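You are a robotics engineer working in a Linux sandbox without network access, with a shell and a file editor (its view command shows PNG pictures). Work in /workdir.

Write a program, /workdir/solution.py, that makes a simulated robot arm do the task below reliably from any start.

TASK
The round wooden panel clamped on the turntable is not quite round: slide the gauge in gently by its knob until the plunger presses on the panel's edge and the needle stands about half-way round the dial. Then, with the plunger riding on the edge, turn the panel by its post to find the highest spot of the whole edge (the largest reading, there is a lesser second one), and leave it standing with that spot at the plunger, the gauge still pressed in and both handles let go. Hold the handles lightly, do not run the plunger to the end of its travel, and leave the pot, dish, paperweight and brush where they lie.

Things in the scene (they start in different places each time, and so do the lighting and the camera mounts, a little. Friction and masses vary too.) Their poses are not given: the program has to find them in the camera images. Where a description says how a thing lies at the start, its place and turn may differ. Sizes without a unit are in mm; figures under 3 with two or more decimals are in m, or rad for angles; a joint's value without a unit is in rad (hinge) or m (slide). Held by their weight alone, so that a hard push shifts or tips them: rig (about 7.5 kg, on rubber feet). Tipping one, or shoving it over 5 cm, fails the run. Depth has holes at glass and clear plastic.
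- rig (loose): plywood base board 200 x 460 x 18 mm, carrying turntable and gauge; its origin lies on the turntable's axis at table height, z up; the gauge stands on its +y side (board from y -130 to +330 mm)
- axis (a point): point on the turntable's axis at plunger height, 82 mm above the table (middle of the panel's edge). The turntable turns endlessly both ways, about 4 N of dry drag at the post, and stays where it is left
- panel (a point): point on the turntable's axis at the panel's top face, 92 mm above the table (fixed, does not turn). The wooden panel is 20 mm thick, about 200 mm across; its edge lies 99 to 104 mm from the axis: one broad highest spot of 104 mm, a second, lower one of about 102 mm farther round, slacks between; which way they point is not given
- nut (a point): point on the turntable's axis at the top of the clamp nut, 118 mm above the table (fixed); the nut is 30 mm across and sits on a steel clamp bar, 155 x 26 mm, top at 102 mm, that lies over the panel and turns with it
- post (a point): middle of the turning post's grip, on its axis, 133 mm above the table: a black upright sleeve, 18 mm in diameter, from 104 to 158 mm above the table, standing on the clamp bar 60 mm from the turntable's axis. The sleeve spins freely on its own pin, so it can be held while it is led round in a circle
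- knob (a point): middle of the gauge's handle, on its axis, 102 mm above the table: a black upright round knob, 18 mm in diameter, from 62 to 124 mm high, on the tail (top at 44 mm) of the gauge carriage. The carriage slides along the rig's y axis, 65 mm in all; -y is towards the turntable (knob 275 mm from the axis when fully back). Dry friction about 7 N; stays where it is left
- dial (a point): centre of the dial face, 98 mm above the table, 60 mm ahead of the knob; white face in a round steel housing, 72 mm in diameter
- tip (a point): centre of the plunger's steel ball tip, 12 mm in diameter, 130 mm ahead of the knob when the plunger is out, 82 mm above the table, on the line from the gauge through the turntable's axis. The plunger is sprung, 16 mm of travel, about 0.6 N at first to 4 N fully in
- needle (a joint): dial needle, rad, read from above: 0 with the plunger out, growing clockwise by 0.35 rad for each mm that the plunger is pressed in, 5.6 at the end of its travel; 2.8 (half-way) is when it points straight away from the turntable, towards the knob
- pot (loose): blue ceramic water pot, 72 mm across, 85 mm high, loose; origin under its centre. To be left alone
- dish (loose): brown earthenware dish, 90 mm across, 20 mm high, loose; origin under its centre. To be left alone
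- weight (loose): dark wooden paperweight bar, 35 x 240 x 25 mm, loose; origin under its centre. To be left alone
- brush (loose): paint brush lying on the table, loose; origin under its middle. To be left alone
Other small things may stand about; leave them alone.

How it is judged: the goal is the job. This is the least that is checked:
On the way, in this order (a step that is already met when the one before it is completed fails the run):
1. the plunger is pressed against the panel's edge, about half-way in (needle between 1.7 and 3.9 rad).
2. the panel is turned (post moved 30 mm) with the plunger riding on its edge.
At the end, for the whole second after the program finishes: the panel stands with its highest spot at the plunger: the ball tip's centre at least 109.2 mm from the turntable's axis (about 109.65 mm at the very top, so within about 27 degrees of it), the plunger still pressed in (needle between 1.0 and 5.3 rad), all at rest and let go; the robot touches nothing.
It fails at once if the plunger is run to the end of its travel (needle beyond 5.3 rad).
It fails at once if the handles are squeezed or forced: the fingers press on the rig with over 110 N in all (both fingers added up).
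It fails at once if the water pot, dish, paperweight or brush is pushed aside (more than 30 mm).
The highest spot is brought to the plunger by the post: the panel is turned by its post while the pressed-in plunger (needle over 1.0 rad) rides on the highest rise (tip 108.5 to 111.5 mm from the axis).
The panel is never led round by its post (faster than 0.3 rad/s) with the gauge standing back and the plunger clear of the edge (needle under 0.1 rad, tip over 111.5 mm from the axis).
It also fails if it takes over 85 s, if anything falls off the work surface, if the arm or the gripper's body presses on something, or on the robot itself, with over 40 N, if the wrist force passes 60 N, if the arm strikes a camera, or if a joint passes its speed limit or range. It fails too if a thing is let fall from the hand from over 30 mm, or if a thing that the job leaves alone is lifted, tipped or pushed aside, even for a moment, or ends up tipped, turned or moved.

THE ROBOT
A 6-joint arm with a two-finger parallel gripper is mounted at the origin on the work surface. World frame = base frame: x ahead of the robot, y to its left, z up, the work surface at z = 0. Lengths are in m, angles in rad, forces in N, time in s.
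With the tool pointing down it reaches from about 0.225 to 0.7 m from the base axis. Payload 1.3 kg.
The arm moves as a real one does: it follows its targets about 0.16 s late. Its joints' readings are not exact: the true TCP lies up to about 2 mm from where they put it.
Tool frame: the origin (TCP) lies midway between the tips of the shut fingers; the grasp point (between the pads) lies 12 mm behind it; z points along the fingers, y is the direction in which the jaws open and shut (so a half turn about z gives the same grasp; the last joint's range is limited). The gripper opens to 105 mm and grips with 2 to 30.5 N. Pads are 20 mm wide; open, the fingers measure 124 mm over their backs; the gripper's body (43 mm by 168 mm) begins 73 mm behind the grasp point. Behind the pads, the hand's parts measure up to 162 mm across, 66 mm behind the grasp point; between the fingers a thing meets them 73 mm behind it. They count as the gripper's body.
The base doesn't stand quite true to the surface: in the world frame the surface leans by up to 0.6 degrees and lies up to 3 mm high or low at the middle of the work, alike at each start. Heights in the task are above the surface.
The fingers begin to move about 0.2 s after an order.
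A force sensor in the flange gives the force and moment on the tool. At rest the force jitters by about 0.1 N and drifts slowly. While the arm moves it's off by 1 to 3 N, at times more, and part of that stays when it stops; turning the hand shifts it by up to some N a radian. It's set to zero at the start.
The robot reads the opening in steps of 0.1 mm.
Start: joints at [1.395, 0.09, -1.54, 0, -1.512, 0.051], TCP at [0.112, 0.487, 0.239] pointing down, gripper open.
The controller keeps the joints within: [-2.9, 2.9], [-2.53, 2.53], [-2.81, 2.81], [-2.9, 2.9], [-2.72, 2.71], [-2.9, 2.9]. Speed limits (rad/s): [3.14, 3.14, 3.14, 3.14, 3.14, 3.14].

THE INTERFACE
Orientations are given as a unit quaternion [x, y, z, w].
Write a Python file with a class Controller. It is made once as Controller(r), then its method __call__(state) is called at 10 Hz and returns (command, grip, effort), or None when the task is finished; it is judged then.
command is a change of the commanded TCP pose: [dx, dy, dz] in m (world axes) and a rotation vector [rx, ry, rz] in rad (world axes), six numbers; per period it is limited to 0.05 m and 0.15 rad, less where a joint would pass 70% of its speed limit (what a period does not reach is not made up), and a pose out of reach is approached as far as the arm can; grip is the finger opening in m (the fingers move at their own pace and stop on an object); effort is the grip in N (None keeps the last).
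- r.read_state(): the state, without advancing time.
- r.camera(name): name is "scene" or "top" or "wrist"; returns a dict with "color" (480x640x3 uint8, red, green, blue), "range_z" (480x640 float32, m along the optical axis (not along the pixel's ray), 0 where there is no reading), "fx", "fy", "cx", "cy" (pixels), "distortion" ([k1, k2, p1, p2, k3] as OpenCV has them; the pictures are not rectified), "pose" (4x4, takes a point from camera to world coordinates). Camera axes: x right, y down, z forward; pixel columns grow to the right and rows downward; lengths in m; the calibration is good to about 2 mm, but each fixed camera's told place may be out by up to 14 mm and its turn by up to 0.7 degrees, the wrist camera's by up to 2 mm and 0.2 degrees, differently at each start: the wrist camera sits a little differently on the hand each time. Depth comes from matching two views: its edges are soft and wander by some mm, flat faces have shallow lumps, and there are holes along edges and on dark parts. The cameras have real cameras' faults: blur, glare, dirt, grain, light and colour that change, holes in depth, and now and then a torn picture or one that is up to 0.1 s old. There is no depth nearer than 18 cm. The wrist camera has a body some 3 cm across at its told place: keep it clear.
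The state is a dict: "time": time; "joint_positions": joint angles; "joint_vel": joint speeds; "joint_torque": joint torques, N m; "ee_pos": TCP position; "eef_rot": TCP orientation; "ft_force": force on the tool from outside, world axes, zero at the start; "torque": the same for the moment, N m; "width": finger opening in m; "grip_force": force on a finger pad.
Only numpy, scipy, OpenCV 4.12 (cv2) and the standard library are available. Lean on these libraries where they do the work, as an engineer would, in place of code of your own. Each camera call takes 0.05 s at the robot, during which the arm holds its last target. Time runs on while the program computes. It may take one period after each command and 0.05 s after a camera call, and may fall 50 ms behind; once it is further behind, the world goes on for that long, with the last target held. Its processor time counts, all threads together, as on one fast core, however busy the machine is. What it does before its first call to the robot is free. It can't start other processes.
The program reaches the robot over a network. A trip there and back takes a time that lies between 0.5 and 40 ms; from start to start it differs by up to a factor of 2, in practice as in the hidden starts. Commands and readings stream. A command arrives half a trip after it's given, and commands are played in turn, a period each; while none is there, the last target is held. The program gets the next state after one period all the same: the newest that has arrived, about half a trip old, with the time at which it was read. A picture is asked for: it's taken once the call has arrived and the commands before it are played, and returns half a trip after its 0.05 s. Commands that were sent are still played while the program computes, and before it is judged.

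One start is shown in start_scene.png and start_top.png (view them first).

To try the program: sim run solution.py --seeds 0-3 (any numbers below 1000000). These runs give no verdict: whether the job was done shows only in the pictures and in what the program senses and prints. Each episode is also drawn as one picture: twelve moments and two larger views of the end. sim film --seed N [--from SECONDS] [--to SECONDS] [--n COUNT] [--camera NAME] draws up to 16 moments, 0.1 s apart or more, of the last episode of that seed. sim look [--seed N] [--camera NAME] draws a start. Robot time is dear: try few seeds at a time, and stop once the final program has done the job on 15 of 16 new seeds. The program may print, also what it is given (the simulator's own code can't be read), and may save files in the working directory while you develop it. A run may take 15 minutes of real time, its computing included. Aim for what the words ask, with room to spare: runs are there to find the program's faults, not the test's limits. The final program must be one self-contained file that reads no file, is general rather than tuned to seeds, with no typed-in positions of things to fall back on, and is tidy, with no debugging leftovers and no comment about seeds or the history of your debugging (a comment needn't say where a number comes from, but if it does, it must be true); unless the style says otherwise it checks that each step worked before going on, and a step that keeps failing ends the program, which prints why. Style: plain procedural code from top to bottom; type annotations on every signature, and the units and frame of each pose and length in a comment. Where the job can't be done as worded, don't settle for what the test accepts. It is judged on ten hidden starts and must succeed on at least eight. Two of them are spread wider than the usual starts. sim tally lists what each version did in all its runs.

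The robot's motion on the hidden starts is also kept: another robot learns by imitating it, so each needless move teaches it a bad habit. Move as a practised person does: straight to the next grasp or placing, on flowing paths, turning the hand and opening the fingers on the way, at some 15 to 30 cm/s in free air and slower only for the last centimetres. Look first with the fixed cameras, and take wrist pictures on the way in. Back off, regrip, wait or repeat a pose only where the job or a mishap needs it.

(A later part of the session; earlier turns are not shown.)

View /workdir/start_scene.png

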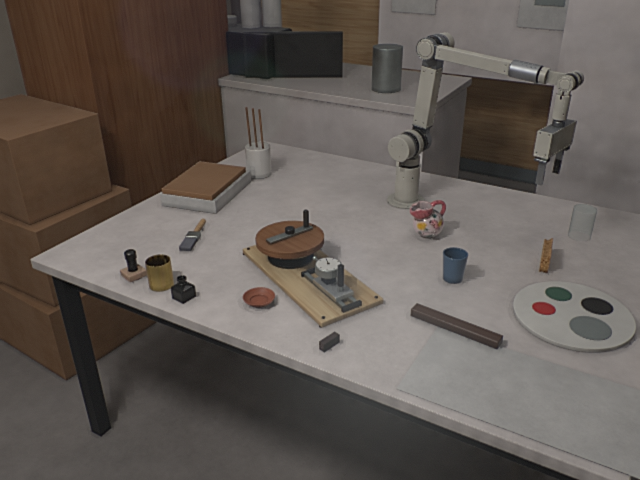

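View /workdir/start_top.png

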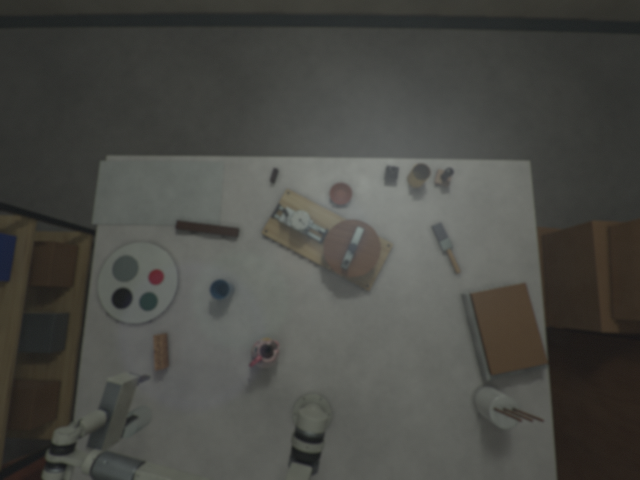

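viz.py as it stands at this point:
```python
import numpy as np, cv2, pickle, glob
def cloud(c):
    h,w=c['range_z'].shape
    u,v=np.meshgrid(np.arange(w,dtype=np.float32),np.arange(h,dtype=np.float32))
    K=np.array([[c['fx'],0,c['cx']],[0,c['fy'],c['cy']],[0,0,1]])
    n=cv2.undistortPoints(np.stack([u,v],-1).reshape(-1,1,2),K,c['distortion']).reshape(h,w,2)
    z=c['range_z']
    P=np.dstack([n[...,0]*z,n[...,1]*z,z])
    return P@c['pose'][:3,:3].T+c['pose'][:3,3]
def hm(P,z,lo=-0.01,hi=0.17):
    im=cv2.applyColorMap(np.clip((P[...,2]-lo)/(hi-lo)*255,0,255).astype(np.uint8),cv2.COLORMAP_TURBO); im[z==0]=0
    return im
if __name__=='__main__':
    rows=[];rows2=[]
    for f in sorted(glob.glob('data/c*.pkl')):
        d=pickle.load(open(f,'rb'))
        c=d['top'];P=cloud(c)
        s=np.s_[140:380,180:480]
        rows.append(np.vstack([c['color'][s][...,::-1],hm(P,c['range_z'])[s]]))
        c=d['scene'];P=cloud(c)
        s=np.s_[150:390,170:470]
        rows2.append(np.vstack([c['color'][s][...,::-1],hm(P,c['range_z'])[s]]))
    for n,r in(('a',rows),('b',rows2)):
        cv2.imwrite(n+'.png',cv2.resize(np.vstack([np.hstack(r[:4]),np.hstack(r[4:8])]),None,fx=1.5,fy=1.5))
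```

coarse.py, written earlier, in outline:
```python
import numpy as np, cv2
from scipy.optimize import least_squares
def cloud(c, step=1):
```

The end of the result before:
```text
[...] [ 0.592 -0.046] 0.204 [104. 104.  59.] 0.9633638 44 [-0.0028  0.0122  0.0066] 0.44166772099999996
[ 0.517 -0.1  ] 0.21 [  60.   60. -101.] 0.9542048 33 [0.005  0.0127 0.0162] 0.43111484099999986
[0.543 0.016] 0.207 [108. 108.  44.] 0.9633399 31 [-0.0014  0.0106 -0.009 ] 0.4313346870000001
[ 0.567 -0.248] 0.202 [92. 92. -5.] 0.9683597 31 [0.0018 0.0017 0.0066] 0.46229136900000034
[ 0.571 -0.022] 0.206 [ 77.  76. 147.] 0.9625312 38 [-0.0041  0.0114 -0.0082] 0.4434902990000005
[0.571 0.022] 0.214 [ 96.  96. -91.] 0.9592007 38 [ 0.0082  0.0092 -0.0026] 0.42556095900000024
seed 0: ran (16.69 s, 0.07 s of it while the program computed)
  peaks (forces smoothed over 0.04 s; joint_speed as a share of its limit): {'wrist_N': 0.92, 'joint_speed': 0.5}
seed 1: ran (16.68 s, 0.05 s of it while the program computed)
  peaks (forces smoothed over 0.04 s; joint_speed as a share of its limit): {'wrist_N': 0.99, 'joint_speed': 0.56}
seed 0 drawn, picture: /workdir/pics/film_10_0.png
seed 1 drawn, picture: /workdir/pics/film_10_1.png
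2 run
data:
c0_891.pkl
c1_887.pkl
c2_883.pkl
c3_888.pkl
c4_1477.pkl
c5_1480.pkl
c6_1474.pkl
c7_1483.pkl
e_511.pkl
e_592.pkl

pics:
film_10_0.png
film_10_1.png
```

```bash
cd /workdir; cat > v2.py <<'E'
import pickle,sys,cv2,numpy as np
from viz import *
log,pics,_=pickle.load(open(sys.argv[1],'rb'))
ims=[p[0]['color'][...,::-1] for p in pics]
print(len(ims))
for p in pics: print(round(p[1]['time'],3),round(p[2]['time'],3))
sel=[3,4,5,6,9,10,12,13,14,15,16,11]
cv2.imwrite('a.png',np.vstack([np.hstack([ims[i] for i in sel[j:j+3]]) for j in range(0,12,3)]))
cv2.imwrite('b.png',np.vstack([np.hstack([hm(cloud(pics[i][0]),pics[i][0]['range_z']) for i in sel[j:j+3]]) for j in range(0,12,3)])[::2,::2])
E
python3 v2.py data/e_511.pkl
```

View /workdir/a.png

View /workdir/b.png

View /workdir/pics/film_10_0.png

```text
17
0.508 0.567
1.067 1.133
1.633 1.7
2.2 2.267
2.767 2.833
3.533 3.592
5.092 5.15
6.55 6.617
7.117 7.183
7.683 7.75
8.25 8.308
8.808 8.867
9.467 9.525
10.925 10.992
12.392 12.458
13.858 13.925
15.325 15.383
```

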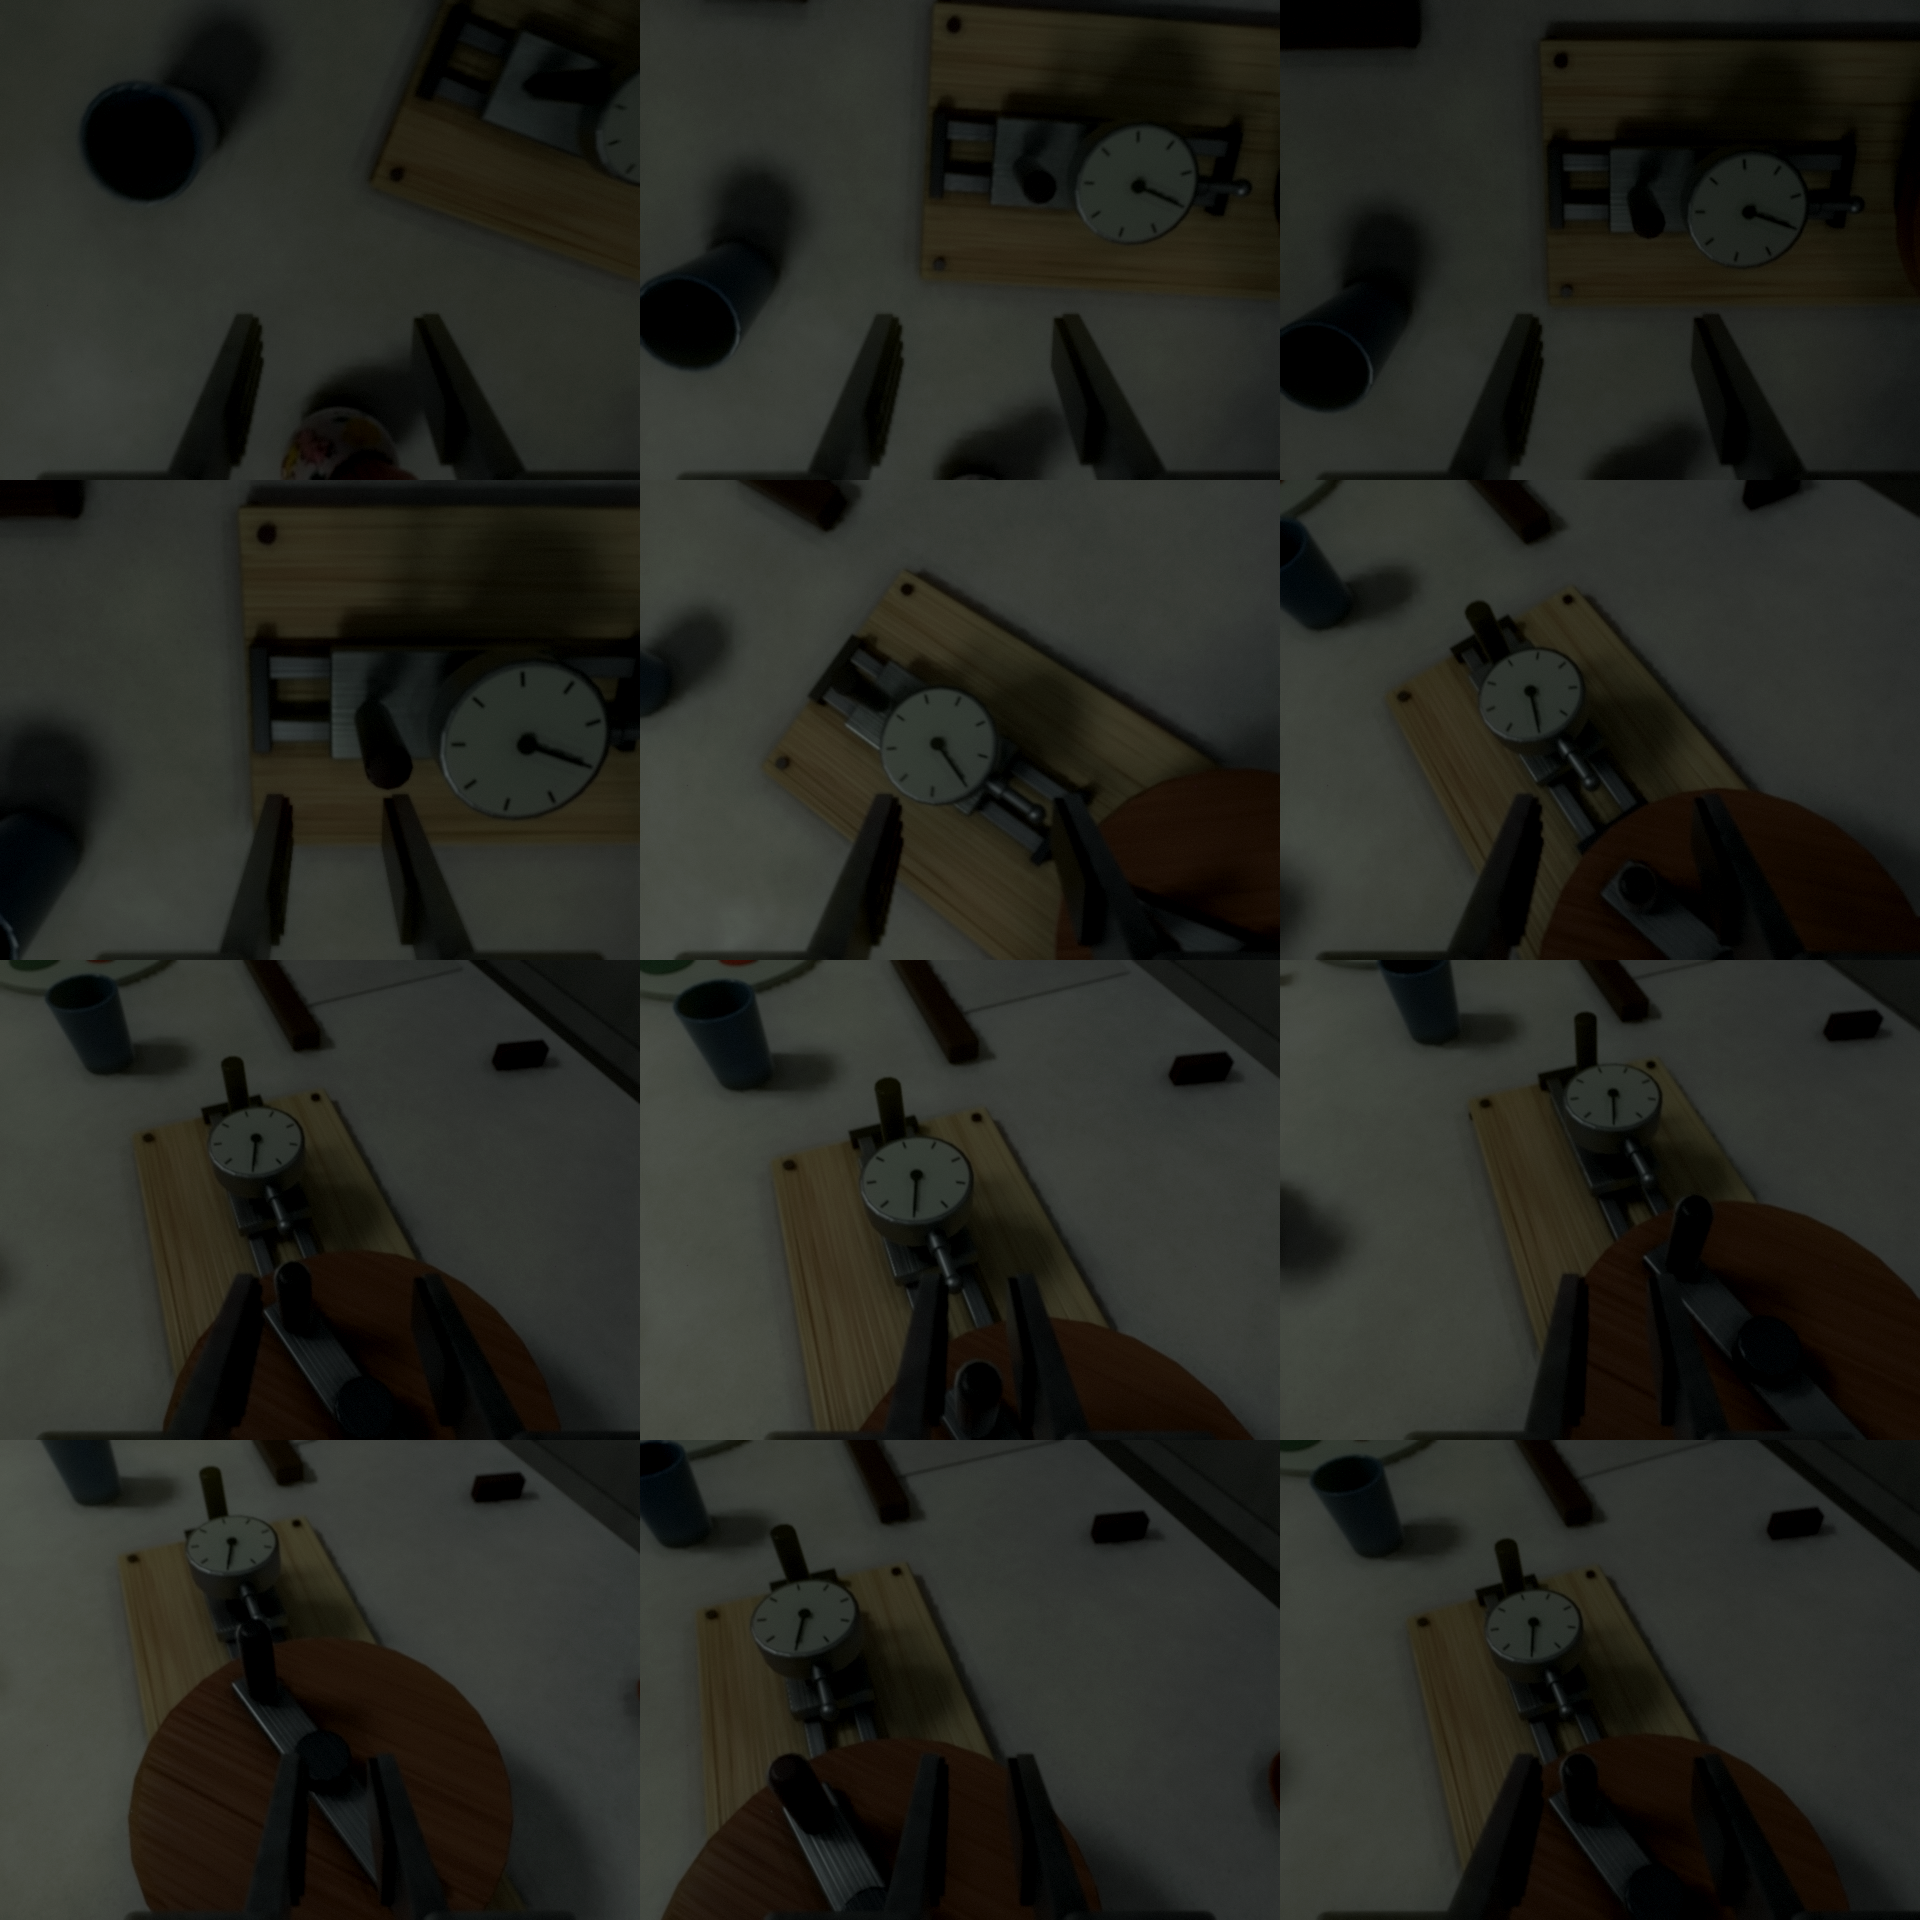

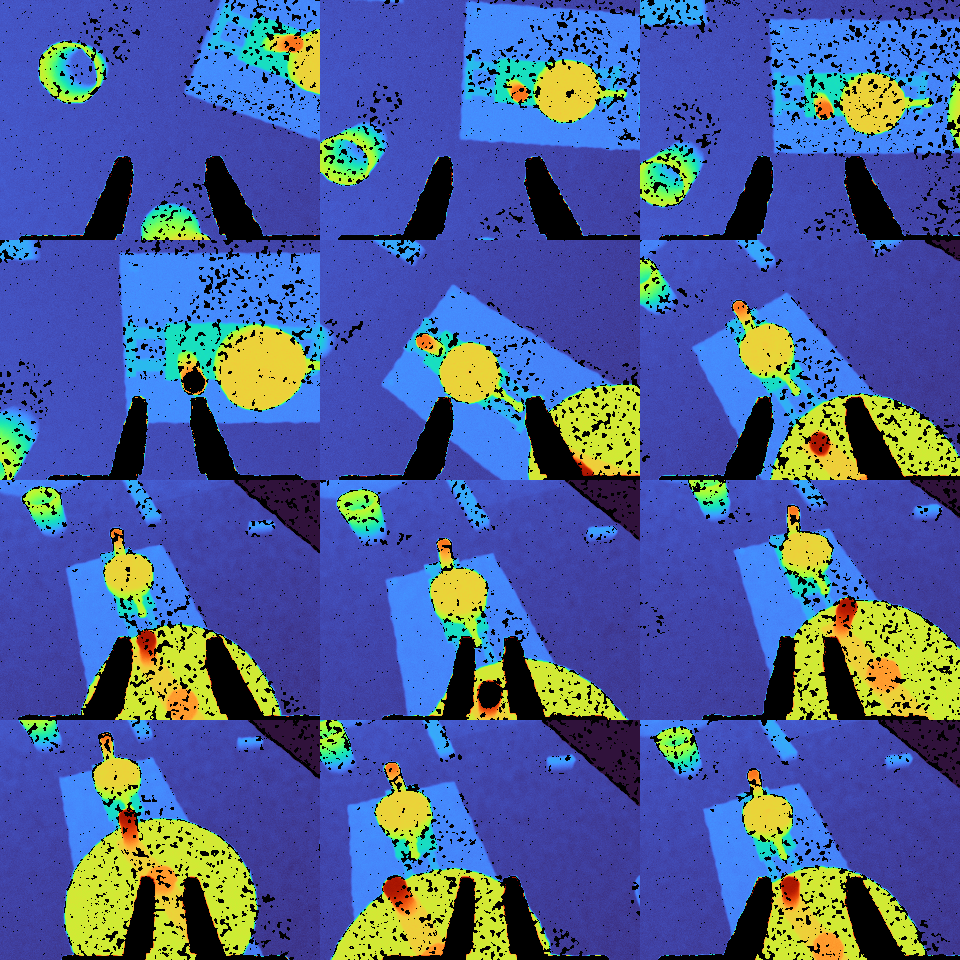

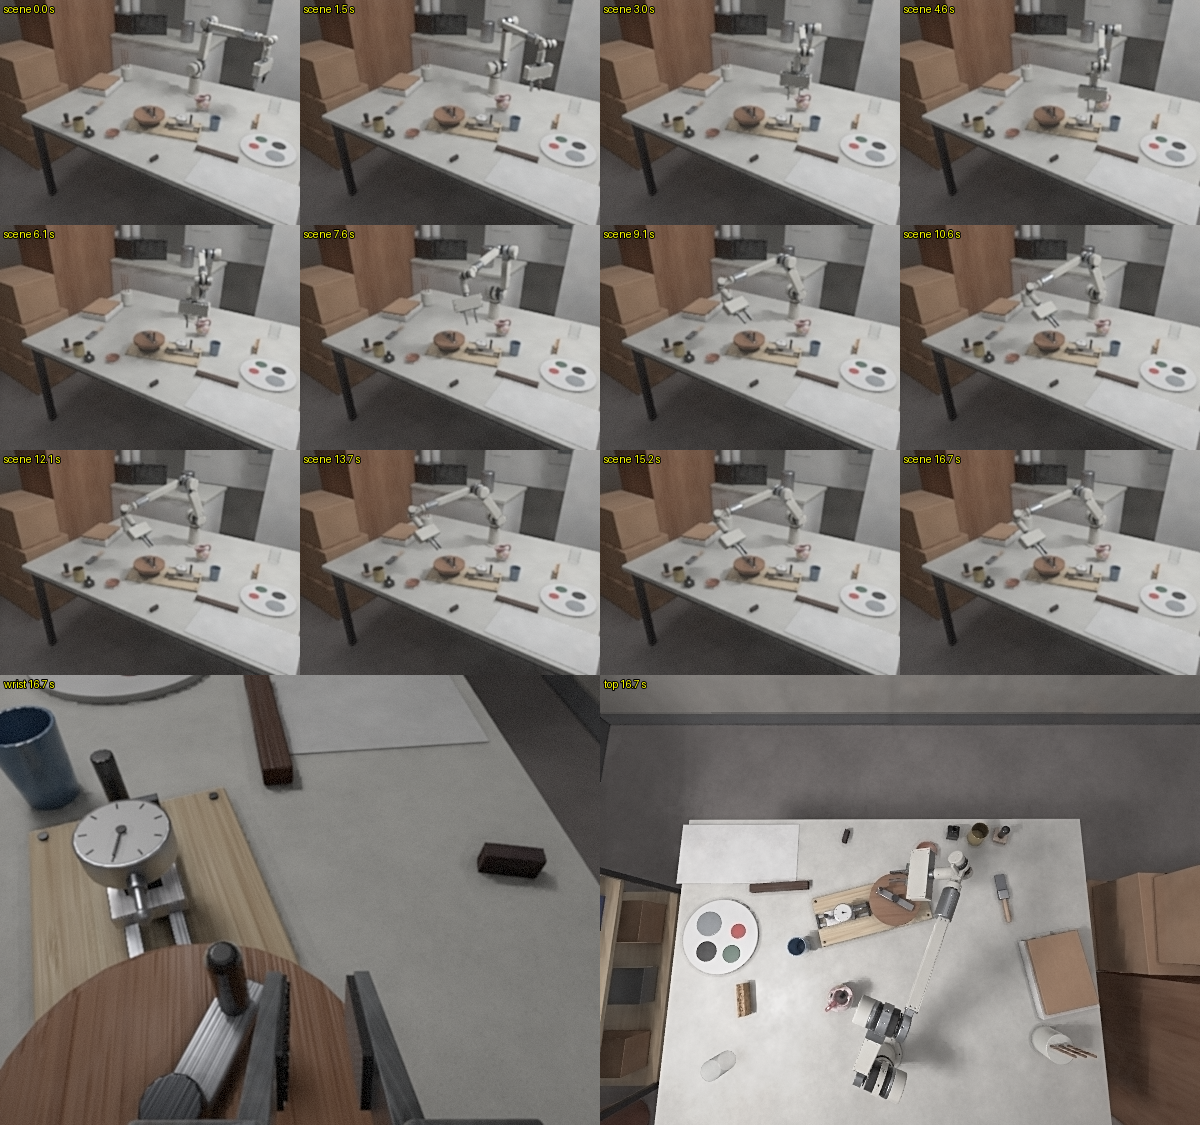

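```bash
cd /workdir; cat > kin.py <<'E'
import pickle,glob,numpy as np
from scipy.spatial.transform import Rotation as R
L=sum([pickle.load(open(f,'rb'))[0] for f in glob.glob('data/e_*.pkl')],[])
Q=np.array([l[0]['joint_positions'] for l in L]);P=np.array([l[0]['ee_pos'] for l in L]);E=R.from_quat([l[0]['eef_rot'] for l in L])
import itertools
for s in itertools.product([1,-1],repeat=4):
    Rs=[R.from_euler('z',Q[:,0])]
    for ax,sg,i in zip('yyzyz',(1,)+s,range(1,6)): Rs.append(Rs[-1]*R.from_euler(ax,sg*Q[:,i]))
    D=Rs[-1].inv()*E; sp=(D*D[0].inv()).magnitude().max()
    if sp<0.02: print(s,sp,D[0].as_matrix().round(3)); keep=Rs
M=[r.as_matrix() for r in keep]
A=np.concatenate([np.tile([[0],[0],[1.]],(len(Q),1,1)),M[0][:,:,:2],M[1][:,:,[0,2]],M[2][:,:,[0,2]],M[3][:,:,:2],M[4][:,:,[0,2]]],2)
x,res,*_=np.linalg.lstsq(A.reshape(-1,11),P.ravel(),rcond=None);print(x.round(4),np.abs(A@x-P).max())
log=pickle.load(open('data/e_592.pkl','rb'))[0]
for l in log[::3]: print(round(l[0]['time'],2),l[0]['joint_positions'].round(2),((l[0]['ee_pos']-l[1])*1e3).round(1),l[0]['ft_force'].round(1),round(l[0]['width'],4))
E
python3 kin.py
cat > v3.py <<'E'
import pickle,glob,cv2,numpy as np
from coarse import *
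rows=[]
for f in sorted(glob.glob('data/e_*.pkl')):
  log,pics,(ax,dial,pa)=pickle.load(open(f,'rb'));row=[]
  print(ax,dial,pa)
  for i in [4,5,6,7,9,10,11,12,13,14,15,16]:
    c=pics[i][0];P=cloud(c,2)
    k=(np.linalg.norm(P[:,:2]-dial,axis=1)<0.025)&(abs(P[:,2]-.098)<.01);z=np.median(P[k,2])
    k=abs(P[:,2])<.008;A=np.c_[P[k,:2],np.ones(k.sum())];pl=np.linalg.lstsq(A,P[k,2],rcond=None)[0]
    print(i,round(z,4),pl.round(4),round(pl@np.r_[dial,1],4))
    g=(np.mgrid[0:240,0:240]-120)*.0005
    W=np.dstack([dial[0]-g[0],dial[1]-g[1],np.full((240,240),z)]);C=(W-c['pose'][:3,3])@c['pose'][:3,:3]
    im=cv2.remap(c['color'],(C[...,0]/C[...,2]*c['fx']+c['cx']).astype('f4'),(C[...,1]/C[...,2]*c['fy']+c['cy']).astype('f4'),1)
    im=cv2.normalize(im,None,0,255,cv2.NORM_MINMAX);cv2.circle(im,(120,120),72,(255,0,0));cv2.circle(im,(120,120),1,(255,0,0));row.append(im[...,::-1])
  rows+=[np.hstack(row[:6]),np.hstack(row[6:])]
cv2.imwrite('a.png',np.vstack(rows))
E
python3 v3.py
```

View /workdir/a.png

```text
(-1, 1, -1, 1) 8.110574415874988e-16 [[-1. -0.  0.]
 [ 0. -1.  0.]
 [ 0.  0.  1.]]
[ 0.2234 -0.      0.01    0.      0.3287 -0.      0.4705 -0.     -0.0352
 -0.      0.2844] 3.802513859341161e-15
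0.0 [ 1.39  0.09 -1.54  0.   -1.51  0.05] [0. 0. 0.] [0. 0. 0.] 0.105
0.42 [ 1.39  0.09 -1.54  0.   -1.51  0.05] [-9.8  7.4  1.5] [-1.3  0.3  0.2] 0.0926
0.78 [ 1.32  0.05 -1.58  0.   -1.51  0.06] [-20.8  14.7   1.7] [-1.8  1.1  0.2] 0.0502
1.08 [ 1.21  0.02 -1.62  0.   -1.51  0.07] [-31.7  22.2   1.9] [0.2 1.4 0.2] 0.0501
1.44 [ 1.04 -0.01 -1.64  0.   -1.5   0.08] [-37.2  26.    2.2] [ 2.  -2.  -0.4] 0.0501
1.81 [ 0.83  0.02 -1.62 -0.   -1.5   0.09] [-31.3  19.    2.7] [ 2.  -0.6 -1.1] 0.0501
2.11 [ 0.68  0.08 -1.56 -0.   -1.5   0.11] [-36.2  22.8   3.4] [ 3.4 -1.4 -0.1] 0.0501
2.48 [ 0.54  0.18 -1.45 -0.   -1.5   0.14] [-24.9  16.2   3. ] [ 2.8 -2.5 -0.7] 0.0501
2.77 [ 0.46  0.26 -1.36 -0.   -1.51  0.17] [-14.5   9.9   2.3] [ 4.6 -2.7 -1.7] 0.0501
3.14 [ 0.43  0.3  -1.32 -0.   -1.52  0.18] [-1.5  1.8  1.3] [ 4.1 -4.6 -0.4] 0.0501
3.44 [ 0.42  0.3  -1.31 -0.   -1.52  0.18] [-0.   0.9  1.3] [ 3.7 -3.8 -0. ] 0.0501
3.8 [ 0.42  0.3  -1.31 -0.   -1.52  0.18] [0.6 0.9 9.3] [ 3.7 -4.2  0.1] 0.0501
4.1 [ 0.42  0.31 -1.35 -0.   -1.47  0.18] [ 0.8  1.  21.1] [ 4.4 -4.7 -0. ] 0.0301
4.4 [ 0.42  0.33 -1.42 -0.   -1.4   0.18] [ 0.1  0.7 17.4] [ 3.1 -3.5 -0.3] 0.03
4.7 [ 0.42  0.34 -1.45 -0.   -1.35  0.18] [-0.   0.6  3.3] [ 3.8 -3.8  0.3] 0.03
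5.0 [ 0.42  0.34 -1.45 -0.   -1.35  0.18] [0.3 0.8 1.7] [ 3.7 -3.8 -0.3] 0.03
5.36 [ 0.42  0.34 -1.45 -0.   -1.35  0.18] [-0.1  0.6 -5.6] [ 3.8 -3.8  0.6] 0.03
5.66 [ 0.42  0.33 -1.42 -0.   -1.39  0.18] [ -0.9   0.2 -19.7] [ 4.9 -3.8 -0.3] 0.0499
5.96 [ 0.42  0.31 -1.37 -0.   -1.46  0.18] [  0.4   0.8 -13.4] [ 4.6 -4.   0.3] 0.0501
6.26 [ 0.42  0.31 -1.33 -0.   -1.5   0.18] [ 0.2  1.6 -0.5] [ 3.7 -4.1 -0.7] 0.0501
6.56 [ 0.41  0.28 -1.35  0.01 -1.47  0.13] [-1.  10.1  3.4] [ 2.4 -4.4 -0.7] 0.0501
6.92 [ 0.34  0.21 -1.44  0.07 -1.39 -0.05] [-3.2 18.   3.3] [ 2.3 -2.4  1.1] 0.0501
7.28 [ 0.19  0.13 -1.54  0.21 -1.28 -0.4 ] [-3.9 18.3  3.5] [ 3.5 -2.1  0.9] 0.0499
7.58 [ 0.03  0.11 -1.58  0.41 -1.25 -0.8 ] [-5.7 26.1  5. ] [ 4.  -1.4  0.6] 0.0499
7.95 [-0.17  0.18 -1.55  0.63 -1.33 -1.27] [-6.8 23.3  5.2] [ 0.3 -0.2  4.2] 0.0499
8.25 [-0.31  0.32 -1.45  0.78 -1.47 -1.6 ] [-5.6 20.4  5.2] [ 0.4 -2.2  4. ] 0.0499
8.62 [-0.39  0.46 -1.32  0.86 -1.61 -1.82] [-3.5 12.6  5.2] [-0.7 -3.2  3.7] 0.0501
8.97 [-0.43  0.56 -1.22  0.9  -1.7  -1.92] [-0.7  2.6  3. ] [-1.1 -3.1  5.1] 0.0501
9.28 [-0.44  0.57 -1.21  0.9  -1.71 -1.93] [0.  0.9 1.6] [-1.4 -1.4  5.6] 0.0501
9.63 [-0.44  0.57 -1.21  0.9  -1.71 -1.94] [ 0.5 -0.7  2. ] [-1.2 -1.6  4.8] 0.0501
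9.93 [-0.43  0.56 -1.24  0.9  -1.69 -1.94] [  3.4 -12.3   3.9] [-2.2 -1.8  4.2] 0.0226
10.23 [-0.39  0.52 -1.31  0.91 -1.65 -1.95] [  3.5 -12.5   6.6] [-2.1 -1.1  4.9] 0.02
10.53 [-0.36  0.49 -1.37  0.92 -1.61 -1.96] [ 1.1 -3.5  3.3] [-1.2 -2.2  4.8] 0.02
10.83 [-0.36  0.49 -1.38  0.92 -1.6  -1.96] [0.3 0.4 1.5] [-1.3 -2.   5.3] 0.02
11.19 [-0.36  0.49 -1.38  0.92 -1.6  -1.96] [4.1 7.4 1.3] [-1.5 -1.4  4.3] 0.02
11.49 [-0.4   0.48 -1.4   0.91 -1.62 -1.98] [10.1 17.6  1.3] [-1.5 -0.7  2.8] 0.02
11.79 [-0.46  0.47 -1.41  0.89 -1.67 -2.02] [ 8.7 14.3  1.3] [-1.3 -2.   4.3] 0.02
12.09 [-0.5   0.46 -1.41  0.87 -1.69 -2.05] [1.4 2.4 1.3] [-0.6 -1.4  4.8] 0.02
12.39 [-0.5   0.46 -1.41  0.87 -1.7  -2.05] [0.2 0.9 1.3] [-1.4 -1.   4.7] 0.02
12.76 [-0.5   0.47 -1.4   0.87 -1.7  -2.05] [-11.1   7.4   3. ] [-1.7 -1.   5.2] 0.02
13.06 [-0.5   0.56 -1.28  0.87 -1.72 -2.02] [-17.7  11.    2.6] [-1.  -1.2  5.2] 0.02
13.36 [-0.5   0.67 -1.12  0.88 -1.75 -1.99] [-10.7   6.7   2.3] [-0.6 -1.8  4.6] 0.02
13.66 [-0.5   0.72 -1.06  0.88 -1.77 -1.97] [-0.8  1.   1.5] [-1.1 -2.6  4.3] 0.02
14.03 [-0.5   0.72 -1.05  0.88 -1.77 -1.97] [-1.  -1.1  1.4] [-1.4 -1.5  4.5] 0.02
14.32 [-0.49  0.72 -1.05  0.89 -1.75 -1.96] [ -8.5 -14.6   1.4] [-1.3 -1.9  4. ] 0.02
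14.62 [-0.43  0.73 -1.04  0.9  -1.72 -1.92] [ -9.7 -15.6   1.3] [-1.7 -2.5  4.2] 0.02
14.93 [-0.39  0.74 -1.02  0.92 -1.69 -1.89] [-3.2 -4.5  1.3] [-1.1 -2.2  3.7] 0.02
15.22 [-0.38  0.74 -1.02  0.92 -1.68 -1.89] [0.  0.3 1.3] [-1.9 -2.1  5.4] 0.02
[ 0.51100627 -0.11069173] [0.52299928 0.09486468] 1.7764398908922072
4 0.1023 [-0.0021  0.0101  0.0034] 0.0033
5 0.1024 [-0.0021  0.0102  0.0035] 0.0033
6 0.1026 [-0.0024  0.0101  0.0038] 0.0036
7 0.1024 [-0.0023  0.0103  0.0035] 0.0033
9 0.102 [-0.0025  0.0102  0.0032] 0.0028
10 0.1018 [-0.0021  0.0099  0.0028] 0.0026
11 0.1015 [-0.0015  0.0099  0.0024] 0.0025
12 0.1015 [-0.0012  0.0099  0.0022] 0.0025
13 0.1018 [-0.0013  0.0101  0.0022] 0.0025
14 0.1017 [-0.0013  0.0097  0.0023] 0.0025
15 0.1014 [-0.0014  0.0099  0.0025] 0.0027
16 0.1018 [-0.0017  0.0098  0.0027] 0.0027
[ 0.59280738 -0.04639926] [0.54372048 0.15215362] 1.0291253266586482
4 0.1039 [-0.0026  0.0106  0.0046] 0.0048
5 0.1039 [-0.0026  0.0107  0.0047] 0.0049
6 0.1039 [-0.0027  0.011   0.0048] 0.005
7 0.1039 [-0.0027  0.0107  0.0047] 0.0049
9 0.1035 [-0.0037  0.0106  0.0048] 0.0044
10 0.1033 [-0.0032  0.01    0.0045] 0.0043
11 0.1034 [-0.0025  0.0097  0.0041] 0.0042
12 0.1033 [-0.0025  0.0097  0.0041] 0.0042
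13 0.1031 [-0.0024  0.0096  0.004 ] 0.0041
14 0.1031 [-0.0022  0.0094  0.0038] 0.0041
15 0.1031 [-0.0026  0.0098  0.0042] 0.0043
16 0.1032 [-0.0025  0.0099  0.0042] 0.0043
```

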